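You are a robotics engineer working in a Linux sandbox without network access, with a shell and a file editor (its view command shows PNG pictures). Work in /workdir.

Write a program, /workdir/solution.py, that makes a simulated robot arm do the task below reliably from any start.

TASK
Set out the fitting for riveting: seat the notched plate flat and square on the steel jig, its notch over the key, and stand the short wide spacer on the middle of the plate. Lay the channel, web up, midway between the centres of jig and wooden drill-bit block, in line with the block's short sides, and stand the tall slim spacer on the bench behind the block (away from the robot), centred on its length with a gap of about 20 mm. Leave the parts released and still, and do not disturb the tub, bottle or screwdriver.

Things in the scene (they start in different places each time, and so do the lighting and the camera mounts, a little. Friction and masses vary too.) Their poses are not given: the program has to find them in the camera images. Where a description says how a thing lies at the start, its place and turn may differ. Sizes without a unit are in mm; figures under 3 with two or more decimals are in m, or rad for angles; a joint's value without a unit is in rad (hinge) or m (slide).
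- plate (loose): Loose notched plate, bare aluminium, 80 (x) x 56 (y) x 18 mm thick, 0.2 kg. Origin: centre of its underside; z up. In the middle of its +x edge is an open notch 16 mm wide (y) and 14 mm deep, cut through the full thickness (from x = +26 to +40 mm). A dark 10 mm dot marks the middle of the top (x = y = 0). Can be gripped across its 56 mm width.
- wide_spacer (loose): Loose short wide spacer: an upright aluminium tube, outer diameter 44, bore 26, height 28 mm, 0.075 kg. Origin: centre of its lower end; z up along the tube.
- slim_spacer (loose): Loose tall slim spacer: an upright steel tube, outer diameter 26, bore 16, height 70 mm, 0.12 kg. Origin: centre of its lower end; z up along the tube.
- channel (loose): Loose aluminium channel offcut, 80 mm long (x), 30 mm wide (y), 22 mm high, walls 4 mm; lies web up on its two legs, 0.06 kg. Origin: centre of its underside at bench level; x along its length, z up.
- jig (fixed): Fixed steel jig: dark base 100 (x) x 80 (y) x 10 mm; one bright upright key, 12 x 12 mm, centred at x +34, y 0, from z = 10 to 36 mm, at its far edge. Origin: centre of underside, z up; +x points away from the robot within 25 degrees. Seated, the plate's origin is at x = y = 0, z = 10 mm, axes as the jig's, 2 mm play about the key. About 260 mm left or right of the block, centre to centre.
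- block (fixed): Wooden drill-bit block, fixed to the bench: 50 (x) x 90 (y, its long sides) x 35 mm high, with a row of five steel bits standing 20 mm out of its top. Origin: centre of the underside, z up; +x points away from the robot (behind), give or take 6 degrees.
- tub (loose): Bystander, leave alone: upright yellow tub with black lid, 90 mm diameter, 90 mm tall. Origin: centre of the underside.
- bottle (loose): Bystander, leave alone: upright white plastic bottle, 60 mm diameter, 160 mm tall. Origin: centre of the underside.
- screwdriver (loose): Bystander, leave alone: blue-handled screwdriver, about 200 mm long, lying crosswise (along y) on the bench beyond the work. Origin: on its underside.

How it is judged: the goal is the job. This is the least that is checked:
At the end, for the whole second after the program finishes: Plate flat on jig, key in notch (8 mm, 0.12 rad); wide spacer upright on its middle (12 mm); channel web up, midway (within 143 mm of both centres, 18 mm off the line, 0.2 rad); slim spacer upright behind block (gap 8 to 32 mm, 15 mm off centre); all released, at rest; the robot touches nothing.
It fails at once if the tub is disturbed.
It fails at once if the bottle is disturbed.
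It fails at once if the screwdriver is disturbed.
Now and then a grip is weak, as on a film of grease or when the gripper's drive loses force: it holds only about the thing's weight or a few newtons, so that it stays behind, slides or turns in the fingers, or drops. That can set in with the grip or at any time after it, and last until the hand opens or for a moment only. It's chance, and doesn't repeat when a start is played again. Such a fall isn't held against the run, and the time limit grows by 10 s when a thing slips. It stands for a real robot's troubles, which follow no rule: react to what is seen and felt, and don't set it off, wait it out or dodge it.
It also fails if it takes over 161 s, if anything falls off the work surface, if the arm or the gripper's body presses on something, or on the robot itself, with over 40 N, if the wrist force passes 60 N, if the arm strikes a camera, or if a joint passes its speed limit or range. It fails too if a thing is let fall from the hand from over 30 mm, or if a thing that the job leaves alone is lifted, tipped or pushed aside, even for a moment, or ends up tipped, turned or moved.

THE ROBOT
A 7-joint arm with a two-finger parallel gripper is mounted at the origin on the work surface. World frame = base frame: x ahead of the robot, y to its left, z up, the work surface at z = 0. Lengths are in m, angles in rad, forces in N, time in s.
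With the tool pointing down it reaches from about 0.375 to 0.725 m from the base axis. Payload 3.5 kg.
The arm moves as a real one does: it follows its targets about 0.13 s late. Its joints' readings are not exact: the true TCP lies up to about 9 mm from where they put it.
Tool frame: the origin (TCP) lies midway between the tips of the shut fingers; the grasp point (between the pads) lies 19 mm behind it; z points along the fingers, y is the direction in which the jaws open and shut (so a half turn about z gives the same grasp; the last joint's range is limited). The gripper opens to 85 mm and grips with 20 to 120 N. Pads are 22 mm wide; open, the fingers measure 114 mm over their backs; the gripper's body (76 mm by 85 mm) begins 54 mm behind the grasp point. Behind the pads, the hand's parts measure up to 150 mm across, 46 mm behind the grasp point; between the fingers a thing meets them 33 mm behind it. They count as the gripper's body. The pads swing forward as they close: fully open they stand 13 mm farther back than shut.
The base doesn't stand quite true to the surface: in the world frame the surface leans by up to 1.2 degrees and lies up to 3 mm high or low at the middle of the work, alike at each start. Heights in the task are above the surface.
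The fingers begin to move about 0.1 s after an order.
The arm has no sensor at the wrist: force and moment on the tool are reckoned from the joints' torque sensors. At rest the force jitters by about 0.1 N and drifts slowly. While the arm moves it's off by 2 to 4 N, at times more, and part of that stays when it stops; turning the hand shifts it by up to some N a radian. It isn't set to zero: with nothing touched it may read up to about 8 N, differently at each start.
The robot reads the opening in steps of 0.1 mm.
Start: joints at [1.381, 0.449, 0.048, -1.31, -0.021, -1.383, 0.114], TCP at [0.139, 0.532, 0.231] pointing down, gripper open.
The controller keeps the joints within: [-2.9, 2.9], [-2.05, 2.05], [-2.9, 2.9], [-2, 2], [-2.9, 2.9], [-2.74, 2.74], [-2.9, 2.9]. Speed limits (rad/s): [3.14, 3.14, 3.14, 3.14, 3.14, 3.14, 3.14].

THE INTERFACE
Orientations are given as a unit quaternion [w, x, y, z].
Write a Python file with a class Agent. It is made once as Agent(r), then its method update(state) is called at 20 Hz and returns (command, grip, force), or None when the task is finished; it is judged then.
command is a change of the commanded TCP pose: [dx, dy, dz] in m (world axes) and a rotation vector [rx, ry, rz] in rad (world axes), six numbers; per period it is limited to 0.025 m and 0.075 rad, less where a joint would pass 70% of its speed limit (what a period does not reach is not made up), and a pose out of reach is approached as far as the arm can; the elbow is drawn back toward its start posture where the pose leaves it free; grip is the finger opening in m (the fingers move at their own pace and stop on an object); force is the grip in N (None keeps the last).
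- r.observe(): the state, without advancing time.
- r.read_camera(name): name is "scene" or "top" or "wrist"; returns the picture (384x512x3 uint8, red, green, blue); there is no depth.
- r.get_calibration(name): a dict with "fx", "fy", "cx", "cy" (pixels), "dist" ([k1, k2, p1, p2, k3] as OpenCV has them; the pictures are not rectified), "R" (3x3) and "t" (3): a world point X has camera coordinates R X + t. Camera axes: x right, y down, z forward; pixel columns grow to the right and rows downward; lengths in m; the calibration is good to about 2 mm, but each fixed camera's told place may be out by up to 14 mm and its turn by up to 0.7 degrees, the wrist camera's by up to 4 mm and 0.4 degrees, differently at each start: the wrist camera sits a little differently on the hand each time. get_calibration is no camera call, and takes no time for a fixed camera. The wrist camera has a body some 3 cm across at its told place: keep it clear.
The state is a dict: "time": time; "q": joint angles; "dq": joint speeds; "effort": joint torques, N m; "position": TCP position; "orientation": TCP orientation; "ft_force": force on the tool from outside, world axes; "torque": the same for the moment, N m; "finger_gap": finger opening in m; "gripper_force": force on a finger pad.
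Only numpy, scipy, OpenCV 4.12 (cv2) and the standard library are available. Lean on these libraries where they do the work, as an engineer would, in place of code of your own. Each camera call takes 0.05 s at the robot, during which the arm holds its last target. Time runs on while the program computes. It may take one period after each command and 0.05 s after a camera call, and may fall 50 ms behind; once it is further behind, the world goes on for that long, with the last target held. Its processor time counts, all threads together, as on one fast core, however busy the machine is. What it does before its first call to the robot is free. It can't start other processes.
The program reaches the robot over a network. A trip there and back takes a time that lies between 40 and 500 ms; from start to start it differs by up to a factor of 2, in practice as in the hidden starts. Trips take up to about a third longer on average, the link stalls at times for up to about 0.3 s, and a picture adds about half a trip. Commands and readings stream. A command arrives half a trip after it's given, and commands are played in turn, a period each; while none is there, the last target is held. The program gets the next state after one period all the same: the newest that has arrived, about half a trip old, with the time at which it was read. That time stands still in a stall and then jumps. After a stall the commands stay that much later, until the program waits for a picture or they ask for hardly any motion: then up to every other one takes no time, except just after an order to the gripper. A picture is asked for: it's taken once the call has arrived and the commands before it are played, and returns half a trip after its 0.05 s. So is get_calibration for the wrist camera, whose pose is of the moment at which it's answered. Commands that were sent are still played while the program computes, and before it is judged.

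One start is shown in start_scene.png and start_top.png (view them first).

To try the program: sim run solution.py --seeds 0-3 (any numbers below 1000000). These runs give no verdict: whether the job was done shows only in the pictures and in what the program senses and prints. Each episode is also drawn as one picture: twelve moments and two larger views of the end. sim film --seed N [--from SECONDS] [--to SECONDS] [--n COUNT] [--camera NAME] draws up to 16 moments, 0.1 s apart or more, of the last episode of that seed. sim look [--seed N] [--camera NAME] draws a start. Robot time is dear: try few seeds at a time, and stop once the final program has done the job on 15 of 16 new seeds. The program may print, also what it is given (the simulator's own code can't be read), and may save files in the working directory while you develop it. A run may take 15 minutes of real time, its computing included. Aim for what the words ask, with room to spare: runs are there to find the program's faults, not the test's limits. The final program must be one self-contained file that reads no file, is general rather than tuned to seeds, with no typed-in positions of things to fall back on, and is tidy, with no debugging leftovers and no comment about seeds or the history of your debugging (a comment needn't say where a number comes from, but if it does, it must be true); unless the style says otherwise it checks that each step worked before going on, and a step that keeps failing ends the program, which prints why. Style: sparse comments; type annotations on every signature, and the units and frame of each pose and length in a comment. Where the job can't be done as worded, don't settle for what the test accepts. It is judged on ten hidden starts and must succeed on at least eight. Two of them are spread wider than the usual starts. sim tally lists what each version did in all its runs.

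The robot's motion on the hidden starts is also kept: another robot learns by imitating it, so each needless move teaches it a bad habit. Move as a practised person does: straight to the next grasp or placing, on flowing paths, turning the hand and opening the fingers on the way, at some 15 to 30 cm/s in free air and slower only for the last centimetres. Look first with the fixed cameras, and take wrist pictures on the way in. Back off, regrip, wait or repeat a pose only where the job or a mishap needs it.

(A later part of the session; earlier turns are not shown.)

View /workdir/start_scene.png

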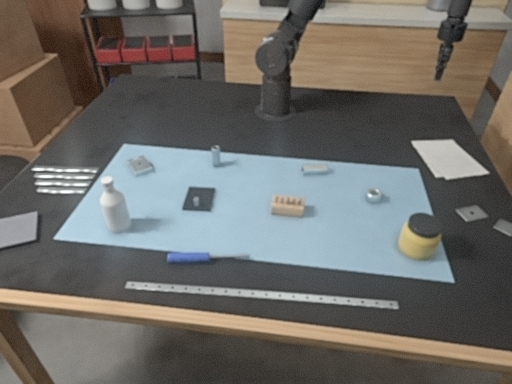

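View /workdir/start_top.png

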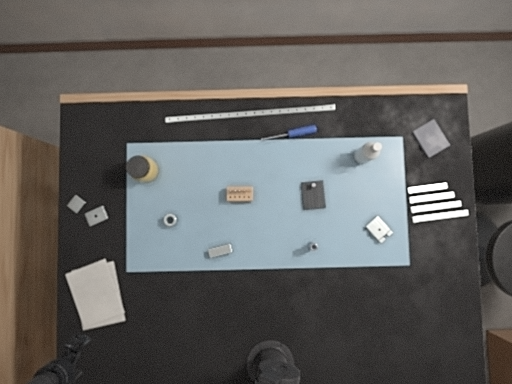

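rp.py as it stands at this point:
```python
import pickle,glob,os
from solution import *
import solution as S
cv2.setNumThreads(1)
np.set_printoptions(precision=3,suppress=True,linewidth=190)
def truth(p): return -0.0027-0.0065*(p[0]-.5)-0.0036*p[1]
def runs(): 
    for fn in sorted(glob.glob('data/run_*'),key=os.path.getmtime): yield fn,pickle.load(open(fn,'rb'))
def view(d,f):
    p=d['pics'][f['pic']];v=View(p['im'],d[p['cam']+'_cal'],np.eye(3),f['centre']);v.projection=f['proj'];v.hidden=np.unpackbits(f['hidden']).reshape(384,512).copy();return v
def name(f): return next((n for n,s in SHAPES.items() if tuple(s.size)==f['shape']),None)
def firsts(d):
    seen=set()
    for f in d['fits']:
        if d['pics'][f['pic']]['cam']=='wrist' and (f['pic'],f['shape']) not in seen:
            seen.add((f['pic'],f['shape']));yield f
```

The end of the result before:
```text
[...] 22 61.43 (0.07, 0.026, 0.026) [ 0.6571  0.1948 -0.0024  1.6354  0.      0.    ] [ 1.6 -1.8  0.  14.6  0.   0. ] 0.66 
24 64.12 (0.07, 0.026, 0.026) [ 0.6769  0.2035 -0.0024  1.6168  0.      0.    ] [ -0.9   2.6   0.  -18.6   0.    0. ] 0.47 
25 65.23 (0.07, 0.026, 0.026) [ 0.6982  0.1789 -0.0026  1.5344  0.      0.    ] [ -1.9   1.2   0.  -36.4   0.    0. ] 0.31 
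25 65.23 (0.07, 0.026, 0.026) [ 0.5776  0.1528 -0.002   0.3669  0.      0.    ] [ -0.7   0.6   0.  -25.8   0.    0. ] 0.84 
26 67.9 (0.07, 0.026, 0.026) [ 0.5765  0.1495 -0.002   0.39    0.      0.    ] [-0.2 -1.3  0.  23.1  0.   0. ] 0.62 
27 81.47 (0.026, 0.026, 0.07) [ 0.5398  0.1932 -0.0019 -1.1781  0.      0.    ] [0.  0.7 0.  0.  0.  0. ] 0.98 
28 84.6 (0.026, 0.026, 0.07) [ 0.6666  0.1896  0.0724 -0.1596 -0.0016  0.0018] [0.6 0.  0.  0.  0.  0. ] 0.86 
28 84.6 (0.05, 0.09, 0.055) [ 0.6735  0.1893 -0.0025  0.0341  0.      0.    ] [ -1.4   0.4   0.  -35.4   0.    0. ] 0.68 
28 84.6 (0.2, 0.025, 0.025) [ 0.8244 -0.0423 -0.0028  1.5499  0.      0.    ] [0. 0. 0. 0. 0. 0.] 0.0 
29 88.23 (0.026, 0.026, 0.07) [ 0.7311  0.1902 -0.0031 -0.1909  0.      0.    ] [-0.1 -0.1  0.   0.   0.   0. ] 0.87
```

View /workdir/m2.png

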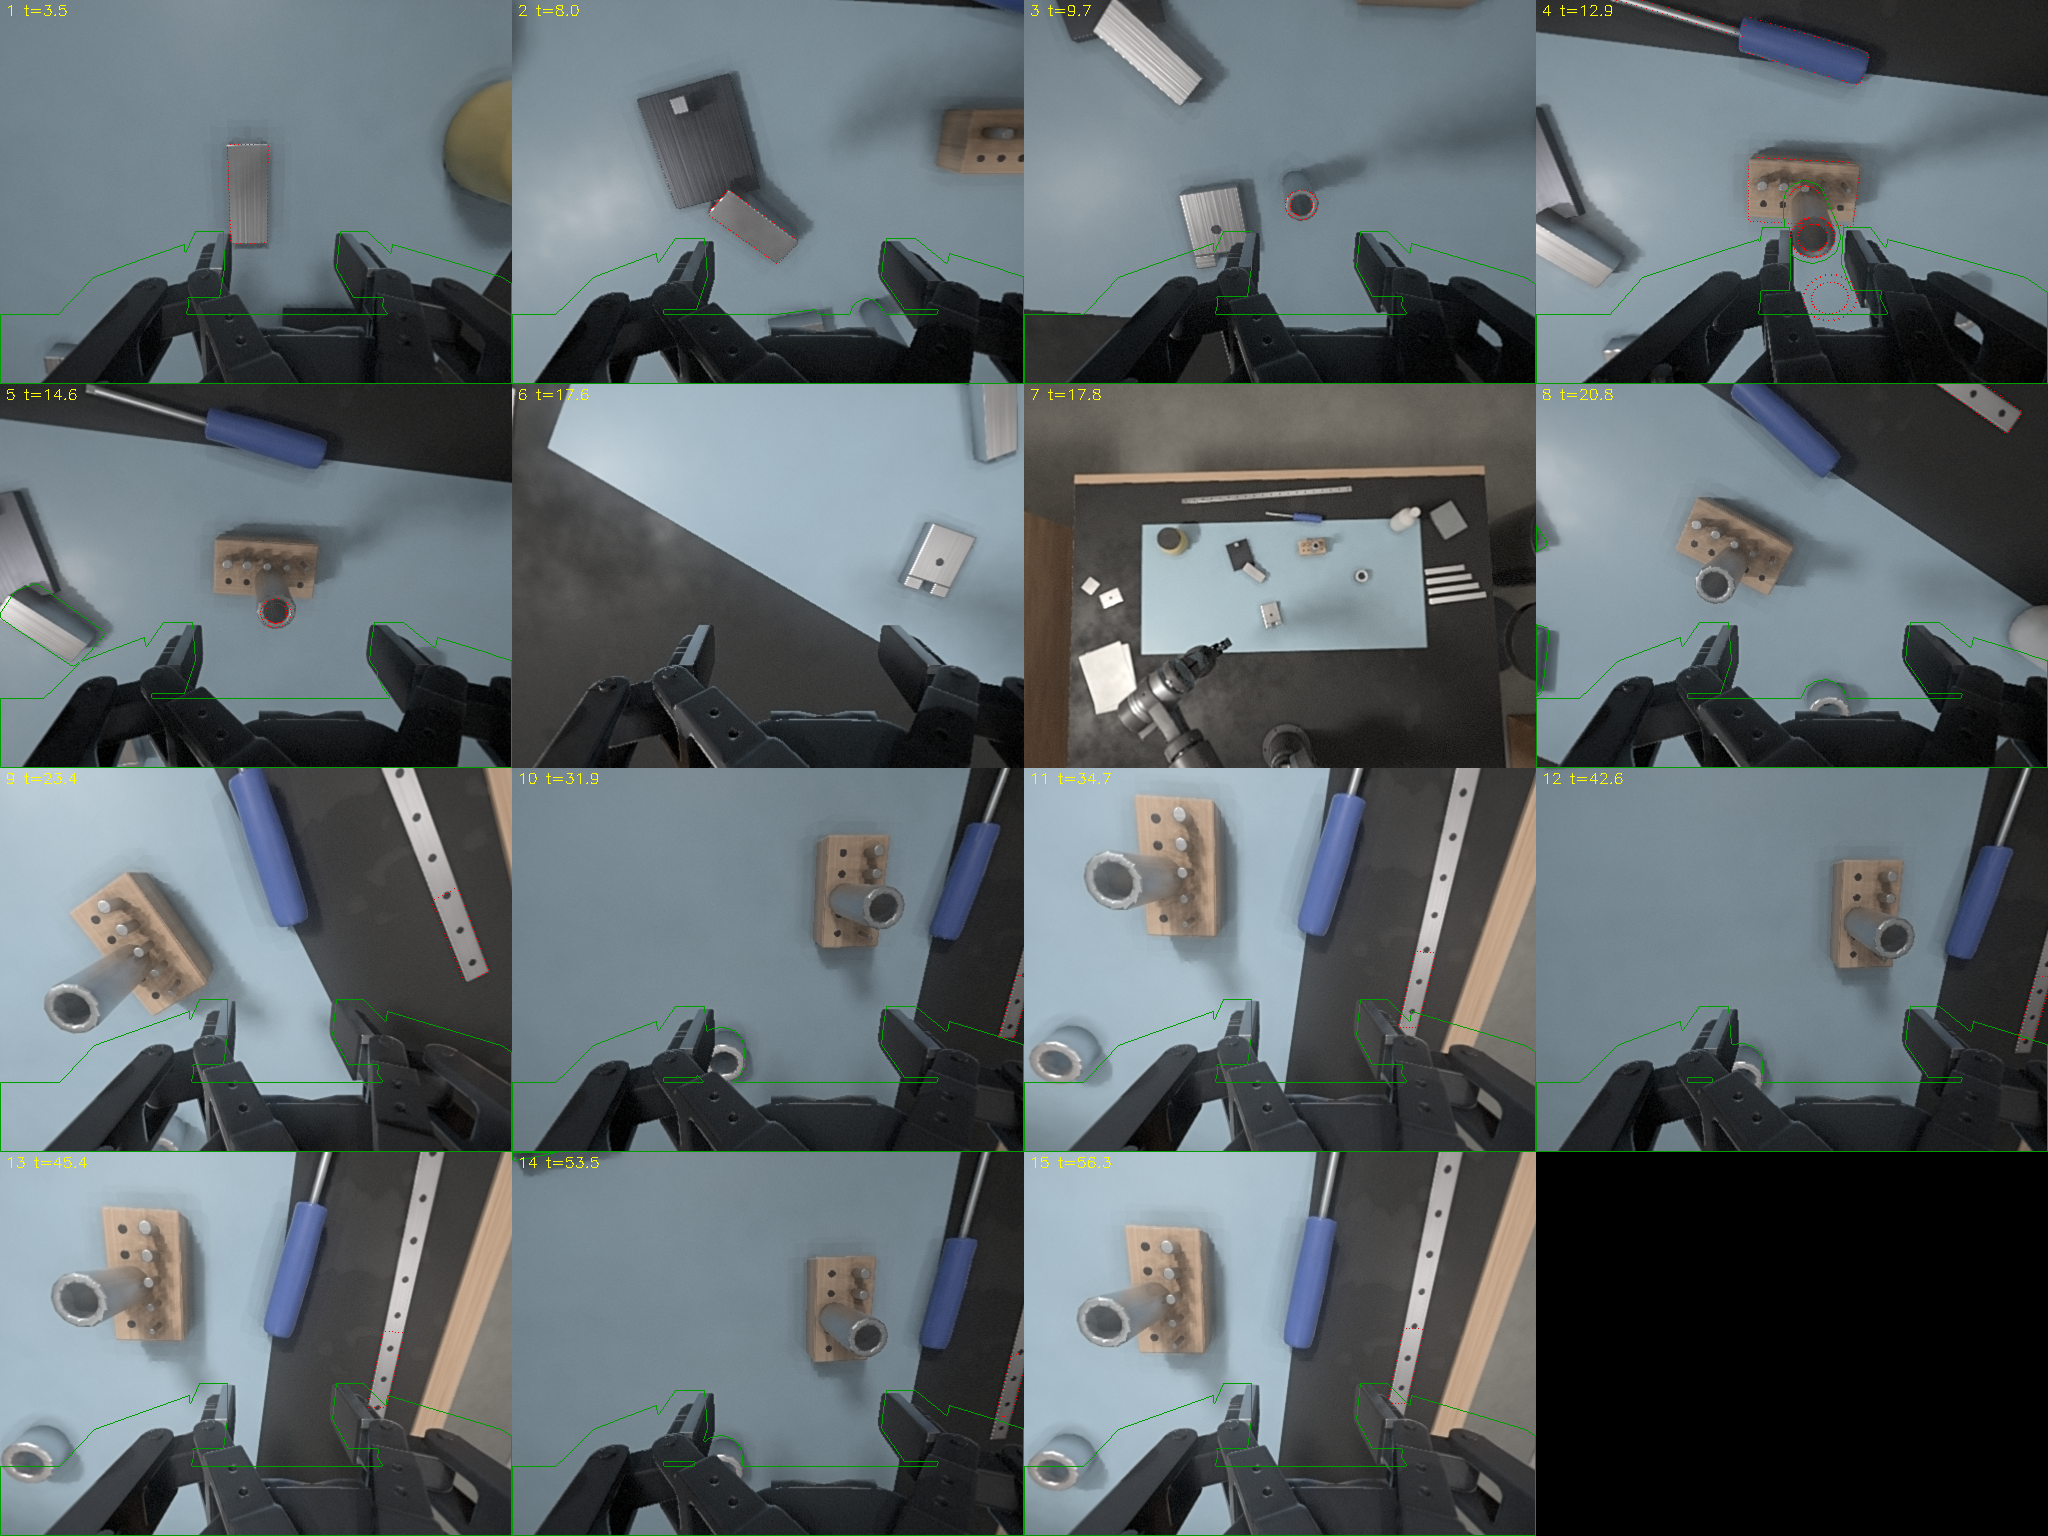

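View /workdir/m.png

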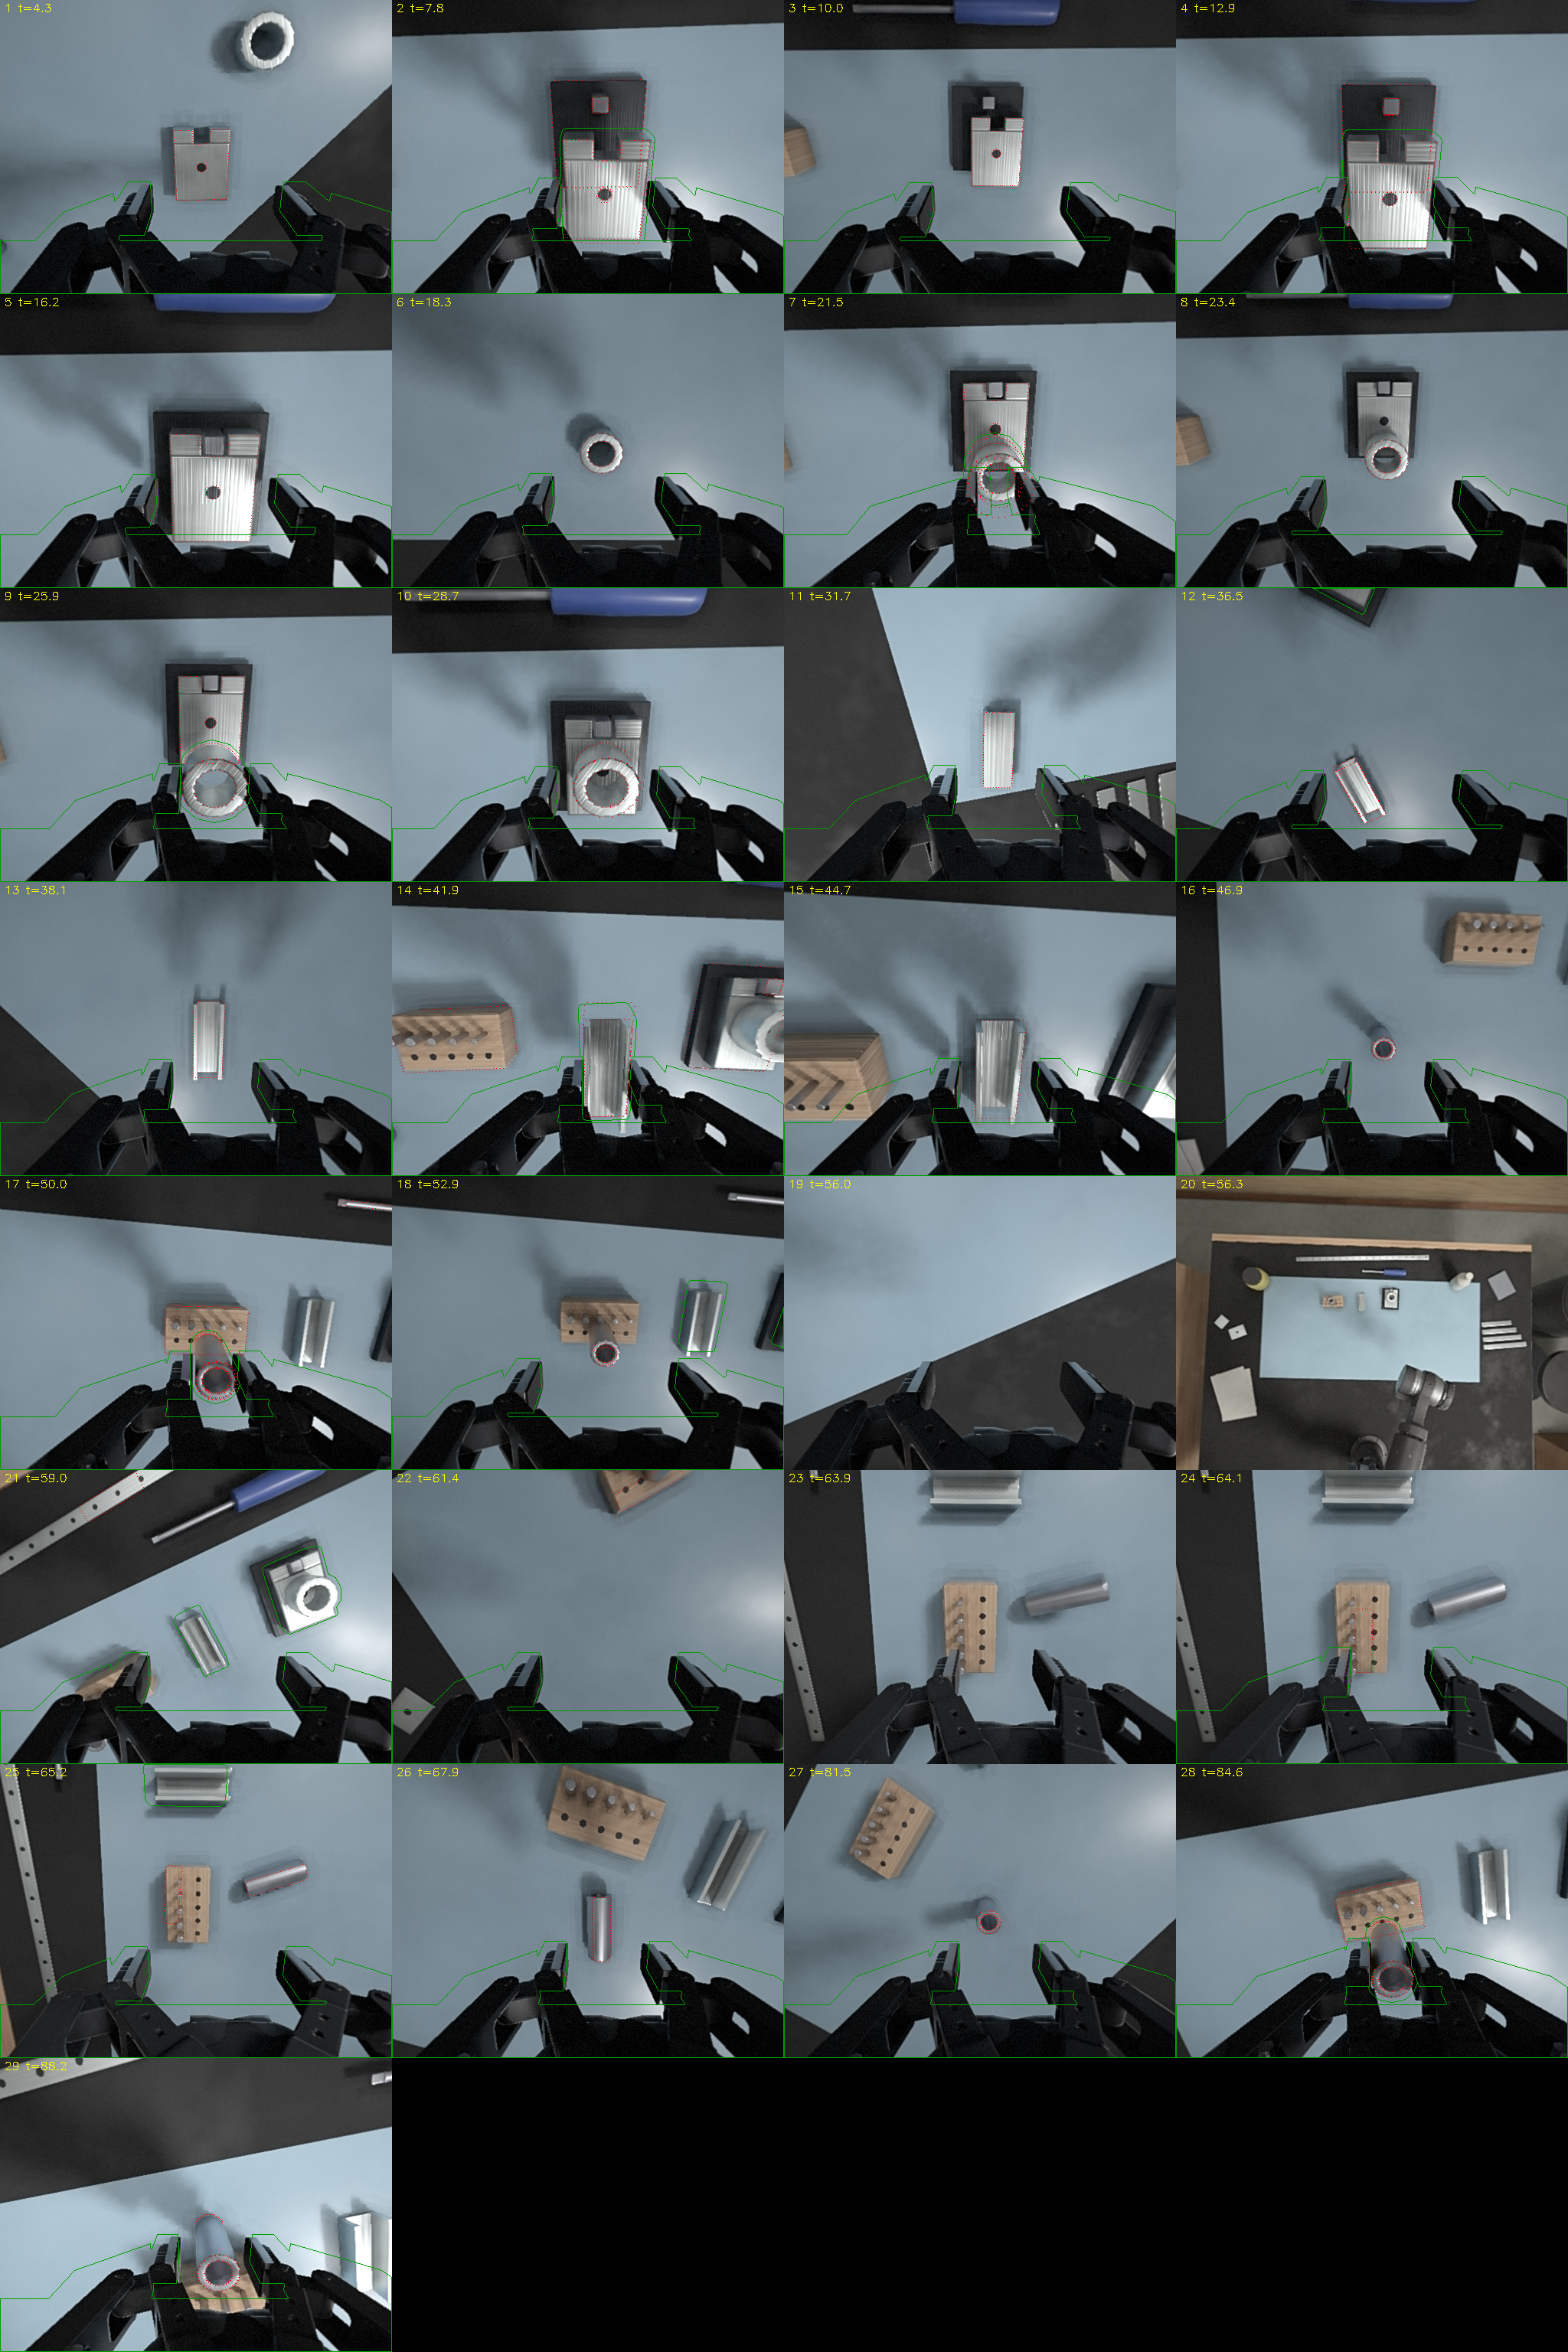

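```bash
cd /workdir; cat > t6.py <<'E'
from rp import *
d=pickle.load(open('data/run_9217264514.pkl','rb'));rows=[]
for i,(u,v) in [(12,(240,265)),(13,(272,205)),(26,(440,165)),(11,(282,195)),(26,(270,200)),(24,(385,165))]:
    im=d['pics'][i]['im'].astype(np.float32);k=.81
    g=np.clip((im[...,0]-k*im[...,2])*4+60,0,255)
    c=np.s_[v-64:v+64,u-64:u+64]
    rows.append(np.vstack([cv2.resize(im[c][...,::-1],None,fx=2.6,fy=2.6,interpolation=cv2.INTER_CUBIC),cv2.resize(np.dstack([g[c]]*3),None,fx=2.6,fy=2.6,interpolation=cv2.INTER_CUBIC)]))
cv2.imwrite('m.png',np.hstack(rows).clip(0,255).astype(np.uint8))
E
python3 t6.py; sim film --seed 8 --from 67 --to 82 --n 16 --camera scene
```

View /workdir/m.png

```text
picture: /workdir/pics/part_0_8.png
```

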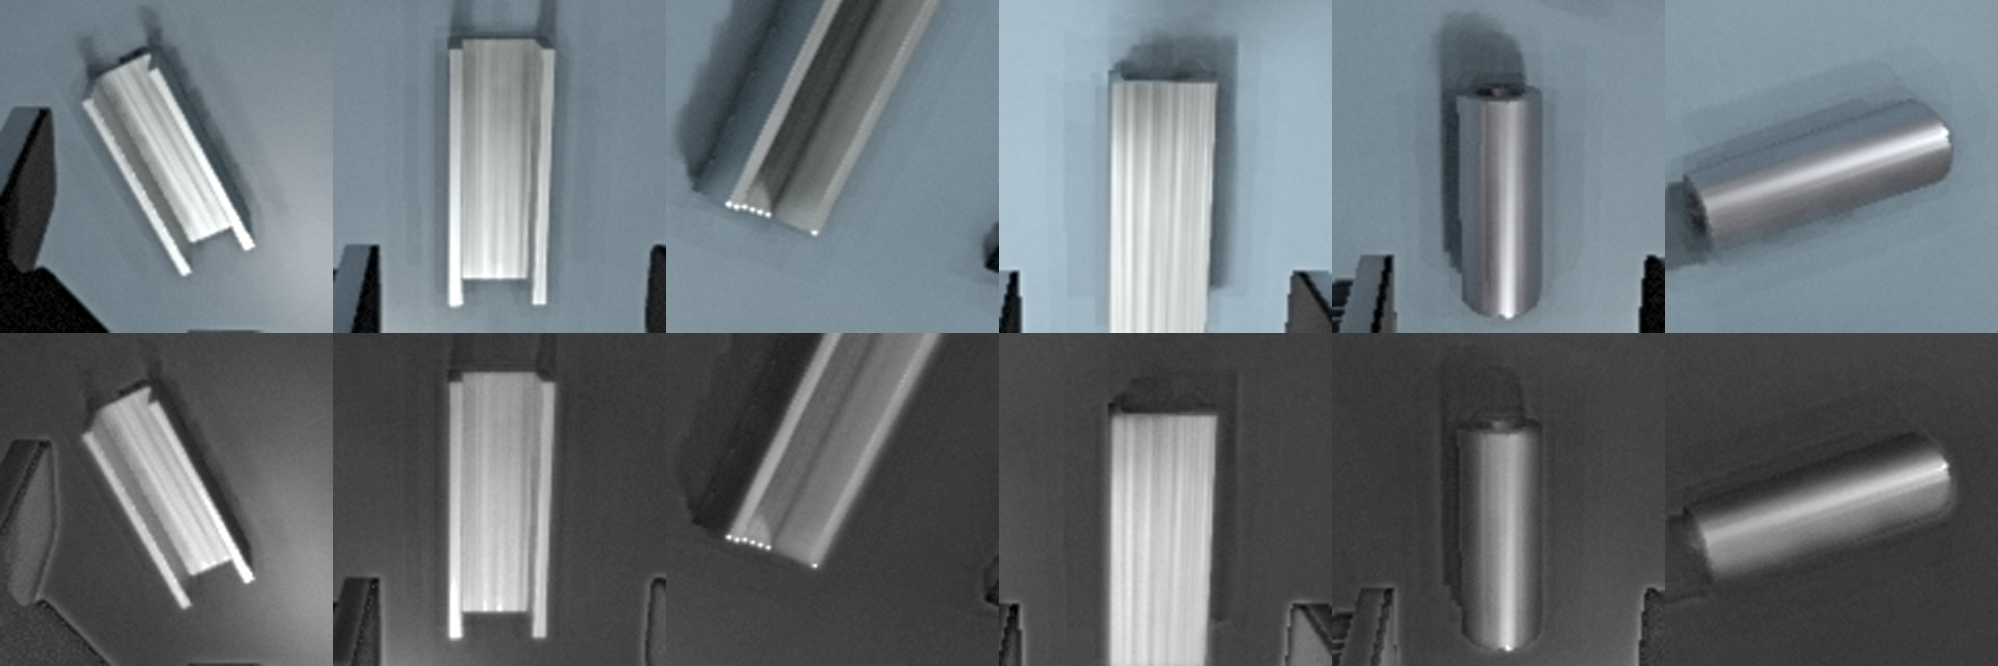

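View /workdir/pics/part_0_8.png

```bash
cd /workdir; sed -n '/^# -* the bench as known/,$p' solution.py | sed -n '/^# -* grasps/,$p'
```

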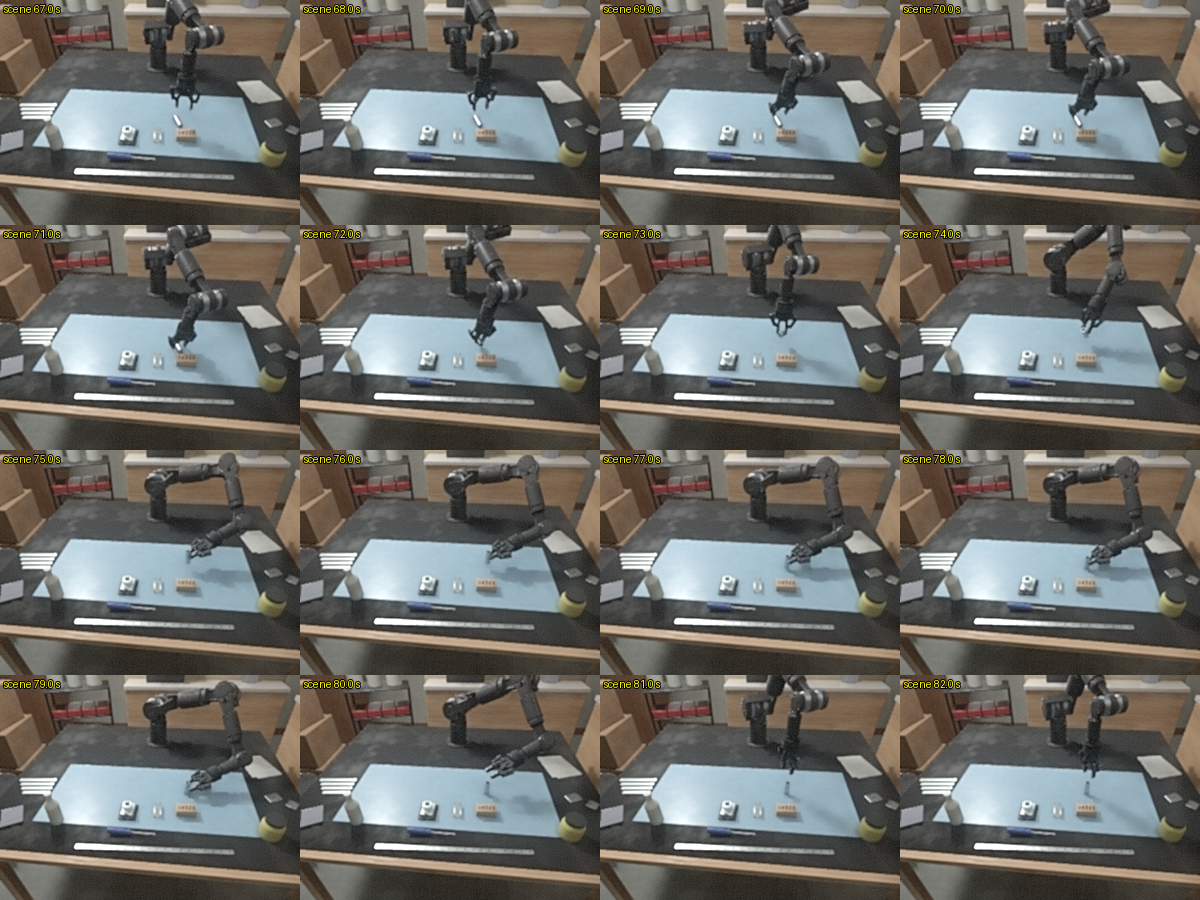

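```text
# ---------------------------------------------------------------- grasps

class Grasp(NamedTuple):
    hand: Array  # the hand's pose in the frame of the part as it lies
    hold: Array  # the upright part's pose in the hand frame once gripped
    opening: float  # m, of the fingers on the way in
    place_yaw: float = 0.0  # of the part about its target
    room: float = np.inf  # m, least clearance of the hand at either end


def hand_for(part: Array, hold: Array) -> Array:
    """The hand pose that puts a part, held at `hold` (hand frame), at the pose `part`."""
    return unwound(compose(part, invert(hold)))


def spun(part: Array, hand: Array, yaws: Iterable[float]) -> Array:
    """Hand poses for `hand` (part's frame) turned by each yaw about the part's vertical axis."""
    return np.array([unwound(compose(part, compose(pose_of(yaw=yaw), hand))) for yaw in yaws])


def hardship(poses: Array, body: Array, solids: Array) -> tuple[Array, Array]:
    """For hand poses: a cost for want of room or reach, and the clearance, m, of `body` (hand frame)."""
    room = distances(transform(poses, body), solids).min(axis=(1, 2))
    reach = overreach(poses) + overreach(poses + pose_of(z=0.05))
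    return 150 * np.maximum(0.011 - room, 0) + 300 * reach, room


def plan_grasp(bench: Bench, name: str, hand_yaw: float) -> Grasp:
    """Weighs room, reach, lean and turning over the ways to pick an upright part and to put it down."""
    shape, part, target = SHAPES[name], bench.pose(name), bench.target(name)
    width = shape.size[Y]
    on_jig = name in (PLATE, WIDE) and apart(part, bench.pose("jig")) < 0.02
    around_pick = bench.solids(name, *(("jig", PLATE) if on_jig else ()))
    around_place = bench.solids(name, *(("jig", PLATE) if name in (PLATE, WIDE) else ("screwdriver",)))
    if shape.symmetry:
        yaws, place_yaws = np.arange(0, 6.2, shape.symmetry), np.zeros(1)
    else:
        yaws = np.linspace(-np.pi, np.pi, 24, endpoint=False)
        place_yaws = np.linspace(-1, 1, 9) * (0.3 if name == SLIM else 0.8)
    styles = itertools.product((0, -0.07, 0.07, -0.14, 0.14, -0.22, 0.22), (0, 0.07, -0.07), (0.026, 0.014))
    best, least = None, np.inf
    for base, pitch, roll, slack in sorted((6 * abs(p) + 20 * abs(r) + 40 * (0.026 - s), p, r, s) for p, r, s in styles):
        if base >= least:
            break
        gripping = pose_of(-0.008 * pitch, 0, shape.tips - swing(width) + 0.011 * abs(pitch), 0, pitch)
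        picking = gripping + pose_of(z=abs(roll) * width / 2, roll=roll)  # the jaws take a roll out again
        hold, opening = invert(gripping), min(width + slack, 0.085)
        picks, puts = spun(part, picking, yaws), spun(target, gripping, place_yaws)
        pick_cost, pick_room = hardship(picks, hand_points(opening), around_pick)
        put_cost, put_room = hardship(puts, np.r_[hand_points(opening), transform(hold, shape.hull())], around_place)
        turning = np.abs(picks[:, None, YAW] - hand_yaw) + np.abs(picks[:, None, YAW] - puts[:, YAW])
        cost = base + pick_cost[:, None] + put_cost + 0.3 * turning + 0.1 * np.abs(place_yaws)
        i, j = np.unravel_index(np.argmin(cost), cost.shape)
        if cost[i, j] < least:
            least = cost[i, j]
            best = Grasp(compose(pose_of(yaw=yaws[i]), picking), hold, opening, place_yaws[j],
                         min(pick_room[i], put_room[j]))
    return best


def plan_righting(bench: Bench, name: str) -> tuple[Grasp, Array]:
    """A leaning grasp on a fallen spacer, and the upright pose on open mat in which a quarter turn ends."""
    length, diameter, _ = FALLEN[name].size
    part, solids = bench.pose(name), bench.solids(name)
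    yaws = np.linspace(-np.pi, np.pi, 16, endpoint=False)
    best, least = None, np.inf
    for lean, way, slack in itertools.product((0.8, 0.6, 0.35) if name == SLIM else (0.8,), (0, np.pi), (0.026, 0.014)):
        tips = pose_of(0.1 * length, 0, 0.0045 + 0.011 * np.sin(lean), 0, lean)
        gripping = compose(tips, pose_of(z=-swing(diameter)))
        hold = compose(invert(gripping), pose_of(-length / 2, 0, diameter / 2, 0, np.pi / 2))
        body, pick = hand_points(diameter + slack), spun(part, gripping, [way])
        pick_cost = hardship(pick, body, solids)[0] + 40 * (0.026 - slack) - lean \
            + 3 * max(0.0, abs(pick[0, YAW] - np.arctan2(part[Y], part[X])) - 2.3)
        for spot in bench.free_spots(name, part)[:3]:
            puts = spun(spot, invert(hold), yaws)
            # Leaning sideways, as seen from the base, keeps the wrist joints in mid range.
            sideways = np.abs(np.abs(puts[:, YAW] - np.arctan2(spot[Y], spot[X])) - np.pi / 2)
            between = sum(overreach(pick + u * (puts - pick) + pose_of(z=0.04)) for u in (0.25, 0.5, 0.75))
            cost = pick_cost + hardship(puts, body, solids)[0] + 50 * between + sideways \
                + 0.3 * np.abs(puts[:, YAW] - pick[:, YAW]) + apart(spot, part)
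            if cost.min() < least:
                least = cost.min()
                best = (Grasp(compose(pose_of(yaw=way), gripping), hold, diameter + slack),
                        spot + pose_of(yaw=yaws[np.argmin(cost)]))
    return best


# ---------------------------------------------------------------- the job

LOOK_HEIGHT = 0.058  # m from a part's top up to the TCP
GENTLE_FROM, CREEP_FROM = 0.013, 0.0035  # m above the expected contact
OVER_KEY = 0.0305  # m above its seat at which the plate is lined up with the key
MAX_FAILURES = 4
# A part's pose in the frame of its target while the picture before placing is taken, m.
PREVIEW = {PLATE: pose_of(-0.022, 0, 0.042), WIDE: pose_of(-0.030, 0, 0.035),
           CHANNEL: pose_of(-0.020, 0, 0.055), SLIM: pose_of(-0.065, 0, 0.075)}
LANDMARKS = {PLATE: ("jig",), WIDE: (PLATE,), CHANNEL: ("jig", "block"), SLIM: ("block", "screwdriver")}


class Agent:
    def __init__(self, r: Any) -> None:
        cv2.setNumThreads(1)
        self.robot = r
        self.arm = Arm(r)
        self.bench = Bench({})
        self.hold = pose_of()  # of the part in the hand, hand frame
        self.just_seen: Optional[str] = None
        self.script = self.run()

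    def update(self, state: State) -> Optional[Order]:
        self.arm.take(state)
        return next(self.script, None)

    def report(self, text: str) -> None:
        print(f"{self.arm.state['time']:6.1f} s  {text}")

    def run(self) -> Steps:
        failures = dict.fromkeys(PARTS, 0)
        try:
            self.bench = Bench(survey(self.top_view()))
            while todo := [name for name in PARTS if not self.bench.in_place(name)]:
                name, grasp, spot = self.choose(todo)
                job = self.transfer(name, grasp, spot)
                while job:
                    try:
                        job = yield from job
                    except Mishap as mishap:
                        self.report(f"{name}: {mishap}")
                        failures[name] += 1
                        if failures[name] > MAX_FAILURES:
                            raise Mishap(f"the {name} has failed {failures[name]} times") from mishap
                        job = self.recover(name, mishap)
            self.report("all four parts are in place")
        except Mishap as mishap:
            self.report(f"giving up: {mishap}")
        if self.arm.held_gap is None:
            yield from self.rise(0.06)

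    def choose(self, todo: list[str]) -> tuple[str, Grasp, Optional[Array]]:
        """The next part and its grasp: the first of the shortest tour that leaves the hand room.
        A fallen spacer comes first, with the pose in which to stand it up."""
        bench = self.bench
        for name in todo:
            if bench.shapes[name] is not SHAPES[name]:
                return name, *plan_righting(bench, name)
        places = {name: (bench.pose(name), bench.target(name)) for name in todo}

        def length(order: Sequence[str]) -> float:
            stops = [self.arm.goal] + [place for name in order for place in places[name]]
            return sum(itertools.starmap(apart, zip(stops, stops[1:])))

        tours = sorted(itertools.permutations(todo), key=length)
        firsts = [tour[0] for tour in tours if PLATE not in tour or WIDE not in tour[:tour.index(PLATE)]]
        if not bench.samples[Z]:  # a part with straight edges shows the surface's height best
            firsts.sort(key=lambda name: not SHAPES[name].symmetry)
        if WIDE in todo and PLATE in todo and apart(*places[WIDE]) < 0.065:
            return WIDE, plan_grasp(bench, WIDE, self.arm.goal[YAW]), bench.free_spots(WIDE, places[WIDE][0])[0]
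        options = []
        for name in dict.fromkeys(firsts):
            options.append((name, plan_grasp(bench, name, self.arm.goal[YAW]), None))
            if options[-1][1].room > 0.008:
                return options[-1]
        return max(options, key=lambda option: option[1].room)

    # -- seeing

    def top_view(self) -> View:
        lens = self.robot.get_calibration("top")
        return View(self.robot.read_camera("top"), lens, lens["R"].T, -lens["R"].T @ lens["t"])

    def sight(self, view: View, name: str, reach: float, quality: float, shape: Optional[Shape] = None) -> bool:
        """Measures a thing within `reach` (m) of where it is expected; True if it was seen well."""
        bench = self.bench
        shape, guess, new = shape or bench.shapes[name], bench.pose(name), name not in bench.known
        yaws = [0.0, -0.05, 0.05] if shape.symmetry else [0.0]
        pose, _ = view.search(shape, turned(guess, yaws + [np.pi] * (new and name == PLATE)), reach)
        if (name == "jig" or new and name in (PLATE, CHANNEL)) and apart(pose, self.arm.goal) < 0.07:
            free, share = view.fit(shape, pose, pose_of(0.005, 0.005, 0.008, 0.1))
            if share > 0.7:
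                bench.add_level(free, 0.003 if name == "jig" else 0.0015)
                pose = free + pose_of(z=bench.surface(free) - free[Z])
        pose, share = view.fit(shape, pose, pose_of(0.005, 0.005, 0, 0.1))
        if share >= quality:
            bench.record(name, pose)
        return share >= quality

    def identify(self, view: View, name: str, centres: Sequence[Array], reach: float) -> tuple[Shape, Array, float]:
        """The best match for a stray part, upright or fallen, within `reach` (m) of the centres."""
        matches = []
        for shape in [SHAPES[name]] + ([FALLEN[name]] if name in FALLEN else []):
            pose, _ = view.search(shape, [guess for centre in centres for guess in turned(centre, shape.yaws())], reach)
            ways = np.add.outer((0, np.pi), np.linspace(-0.15, 0.15, 7)).ravel() if shape.symmetry else [0.0]
            guesses = [guess + pose_of(z=z) for guess in turned(pose, ways) for z in (0.0, 0.012, 0.028)]
            matches.append((shape, *view.search(shape, guesses, 0.016)))
        return max(matches, key=lambda match: match[2])

    def find_stray(self, view: View, name: str, near: Array) -> bool:
        """Measures a part that lies somewhere round `near`, perhaps on or against another thing."""
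        bench = self.bench
        for other in PARTS:
            if other != name:
                if apart(bench.pose(other), near) < 0.12 and not (other == PLATE and name == WIDE):
                    self.sight(view, other, 0.02, 0.7)
                if (name, other) != (WIDE, PLATE):
                    view.hide(transform(bench.pose(other), bench.shapes[other].hull()), 2)
        centre = pose_of(*near[:2], bench.surface(near))
        tiles = [centre + pose_of(x, y) for x, y in itertools.product((0.0, -0.1, 0.1), repeat=2)]
        for centres in (tiles[:1], tiles):
            shape, pose, score = self.identify(view, name, centres, 0.055)
            if score < 0.45:
                continue
            levels = [bench.surface(pose)]
            if apart(pose, bench.pose("jig")) < 0.045:
                levels = [bench.target(WIDE)[Z] if name == WIDE and bench.in_place(PLATE) else bench.target(PLATE)[Z]]
            flat = pose + pose_of(z=levels[0] - pose[Z])
            flat, share = view.fit(shape, view.search(shape, [flat], 0.012)[0], pose_of(0.005, 0.005, 0, 0.1))
            if name in (PLATE, CHANNEL) and share < 0.85:
                leans = [pose + pose_of(z=z, pitch=pitch, roll=roll) for z in (0.0, 0.008)
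                         for pitch, roll in itertools.product(np.linspace(-0.4, 0.4, 5), repeat=2)]
                askew, askew_share = view.fit(shape, view.search(shape, leans, 0.012)[0],
                                              pose_of(0.005, 0.005, 0.008, 0.1, 0.15, 0.15))
                if askew_share > share + 0.1:
                    flat, share = askew, askew_share
            if share > 0.5:
                bench.shapes[name], bench.known[name] = shape, flat
                return True
        return False

    # -- acting

    def carried(self, name: str) -> Array:
        """Points on the hand and the part in it; hand frame, m."""
        return np.r_[hand_points(SHAPES[name].size[Y]), transform(self.hold, SHAPES[name].hull())]

    def rise(self, height: float) -> Steps:
        yield from self.arm.follow(line(self.arm.goal, self.arm.goal + pose_of(z=height), LIFT_SPEED))

    def transfer(self, name: str, grasp: Grasp, spot: Optional[Array]) -> Steps:
        """Takes a part to its target, or else to the pose `spot`."""
        yield from self.pick(name, grasp)
        if spot is None:
            yield from self.place(name, grasp.place_yaw)
        else:
            yield from self.set_aside(name, hand_for(spot, self.hold), GENTLE_FROM)

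    def pick(self, name: str, grasp: Grasp) -> Steps:
        arm, bench = self.arm, self.bench
        shape = bench.shapes[name]
        part = bench.pose(name)
        goal = unwound(compose(part, grasp.hand))
        hover = goal + pose_of(z=part[Z] + shape.size[Z] + LOOK_HEIGHT - goal[Z])
        fallen = shape is not SHAPES[name]
        if fallen or self.just_seen != name or apart(hover, arm.goal) > 0.05 or abs(hover[YAW] - arm.goal[YAW]) > 0.6:
            upright = hover * [1, 1, 1, 1, not fallen, not fallen]
            yield from arm.follow(route(arm.goal, upright, hand_points(arm.opening), bench.solids()), grasp.opening)
            view, _ = yield from arm.look()
            if not self.sight(view, name, 0.02 if bench.known else 0.04, 0.5):
                raise Mishap("the wrist camera does not show it where it was expected")
            if shape.symmetry and abs(wrap(bench.pose(name)[YAW] - part[YAW])) > 1:
                raise Mishap("its notch is at the other end")
            goal = compose(bench.pose(name), grasp.hand)
            goal[YAW] = hover[YAW] + wrap(goal[YAW] - hover[YAW])
        self.just_seen = None
        body, solids = hand_points(grasp.opening), bench.solids()
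        if fallen:
            yield from arm.follow(route(arm.goal, goal + pose_of(z=0.05), body, solids, turn_speed=0.7))
            yield from arm.settle()
        tips = transform(goal, hand_points(shape.size[Y]))[:, Z].min()
        goal[Z] += max(0.0, bench.surface(goal) + 0.004 - tips)
        tight = distances(transform(goal, body), bench.solids(name)).min() < 0.004
        yield from arm.lower(route(arm.goal, goal, body, solids, straight=shape.size[Z] - shape.tips + 0.008,
                                   sink_speed=0.04 if tight or fallen else 0.15), grasp.opening)
        yield from arm.close(shape.size[Y])
        self.hold = grasp.hold
        bench.shapes[name] = SHAPES[name]

    def place(self, name: str, yaw: float) -> Steps:
        """Puts the part in the hand on its target, turned by `yaw`, and checks how it lies."""
        arm, bench, shape = self.arm, self.bench, SHAPES[name]
        turn, gripped = pose_of(yaw=yaw), self.hold
        for attempt in range(3):
            preview = hand_for(compose(bench.target(name), PREVIEW[name]) + turn, self.hold)
            yield from arm.follow(route(arm.goal, preview, self.carried(name), bench.solids(name), rise=0.03))
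            view, hand = yield from arm.look(0.012 if name == PLATE else 0.025)
            self.hold, moved = measure_hold(view, shape, hand, self.hold)
            if moved:
                self.report(f"{name}: it has moved in the fingers {((self.hold-gripped)*1000).round()}")
            view.hide(transform(compose(hand, self.hold), shape.hull()), 4)
            seen = [self.sight(view, landmark, 0.015, 0.5) for landmark in LANDMARKS[name]]
            if name == PLATE and not seen[0]:
                raise Mishap("the wrist camera does not show the jig")
            target = bench.target(name) + turn
            goal = hand_for(target, self.hold)
            if abs(self.hold[PITCH] - gripped[PITCH]) > 0.25 or overreach(goal) > 0.008:
                raise Mishap("it has turned too far in the fingers")
            body, solids = self.carried(name), bench.solids(name)
            if name == PLATE:
                yield from arm.follow(route(arm.goal, goal + pose_of(z=OVER_KEY), body, solids))
                yield from arm.home_in()
                path = line(arm.goal, goal + pose_of(z=GENTLE_FROM), 0.05)
            else:
                path = route(arm.goal, goal + pose_of(z=GENTLE_FROM), body, solids,
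                             straight=0.020 if name == SLIM else 0.003, sink_speed=0.12)
            felt = yield from arm.descend(path, GENTLE_FROM - CREEP_FROM, CREEP_FROM + 0.007)
            early = arm.measured()[Z] - goal[Z]
            if early < 0.012 or (attempt and name != PLATE):
                break
            self.report(f"{name}: it touched down {early * 1000:.0f} mm early")
        else:
            raise Mishap("it does not go down")
        if felt and abs(early) < 0.003 and not moved:
            bench.add_level(target + pose_of(z=early + bench.surface(target) - target[Z]), 0.0012)
        yield from self.let_go(name, bench.target(name) + turn)
        view, _ = yield from arm.look()
        if not self.sight(view, name, 0.008, 0.5, close_up(shape)) or not bench.in_place(name):
            raise Mishap("it does not lie as wanted")
        self.report(f"{name}: placed, {apart(bench.pose(name), target) * 1000:.1f} mm from its target {early*1000:.1f} {seen}")

    def let_go(self, name: str, pose: Array) -> Steps:
        yield from self.arm.release(min(SHAPES[name].size[Y] + 0.020, 0.085))
        self.bench.known[name] = pose

    def set_aside(self, name: str, goal: Array, doubt: float) -> Steps:
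        """Puts the part down on the mat with the hand at the pose `goal`, but for its height,
        and feels for the last `doubt` (m)."""
        arm, bench, body = self.arm, self.bench, self.carried(name)
        goal = goal + pose_of(z=bench.surface(goal) - transform(goal, body)[:, Z].min())
        above = goal + pose_of(z=doubt + 0.02)
        yield from arm.follow(route(arm.goal, above, body, bench.solids(name), rise=0.045, turn_speed=0.7))
        yield from arm.settle()
        path = route(arm.goal, goal + pose_of(z=doubt), body, bench.solids(name), sink_speed=0.06)
        yield from arm.descend(path, doubt - CREEP_FROM, CREEP_FROM + 0.007)
        part = compose(goal, self.hold)
        yield from self.let_go(name, pose_of(*part[:2], bench.surface(part), part[YAW]))
        yield from self.rise(SHAPES[name].size[Z])

    def recover(self, name: str, mishap: Mishap) -> Steps:
        """Frees the hand and finds the part again, first with the wrist camera, then from above."""
        arm, bench = self.arm, self.bench
        if arm.held_gap is not None:
            spot = bench.free_spots(name, arm.goal)[0]
            yield from self.set_aside(name, unwound(spot + pose_of(yaw=arm.goal[YAW])), 0.03)
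        elif arm.opening == 0:
            yield from arm.release(min(SHAPES[name].size[Y] + 0.020, 0.085))
        near = mishap.where if isinstance(mishap, Dropped) else bench.pose(name)
        if (yield from self.inspect(name, near)):
            return
        azimuth = np.arctan2(near[Y], near[X])
        azimuth -= 0.7 * np.sign(azimuth)
        yield from self.vantage(pose_of(0.42 * np.cos(azimuth), 0.42 * np.sin(azimuth), 0.2, azimuth))
        view = self.top_view()
        for other in bench.rough.keys() - {name}:
            pose = bench.pose(other)
            view.hide(transform(2 * pose - bench.corrected(pose), bench.shapes[other].hull()), 1)
        view.hide(transform(arm.goal, HAND_BODY), 12)
        _, pose, score = self.identify(view, name, [pose_of(*near[:2])], 0.3)
        if score < 0.3 or not (yield from self.inspect(name, bench.corrected(pose))):
            raise Mishap("the cameras do not find it")

    def vantage(self, goal: Array) -> Steps:
        """Takes the open hand to the pose `goal`, or as near as is in reach and clear; returns the View."""
        arm, solids, body = self.arm, self.bench.solids(), hand_points(0.085)
        goal = unwound(goal)
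        goal[:2] *= np.clip(np.hypot(*goal[:2]), 0.42, 0.72) / np.hypot(*goal[:2])
        while distances(transform(goal, body), solids).min() < CLEARANCE:
            goal[Z] += 0.01
        yield from arm.follow(route(arm.goal, goal, hand_points(arm.opening), solids, rise=0.02), 0.085)
        return (yield from arm.look())[0]

    def inspect(self, name: str, near: Array) -> Steps:
        """Looks for a part round the pose `near` with the wrist camera; True if it was found."""
        height = self.bench.surface(near) + max(SHAPES[name].size[Z] + LOOK_HEIGHT, 0.11)
        view = yield from self.vantage(pose_of(*near[:2], height, self.arm.goal[YAW]))
        found = self.find_stray(view, name, near)
        self.just_seen = name if found else None
        return found
```

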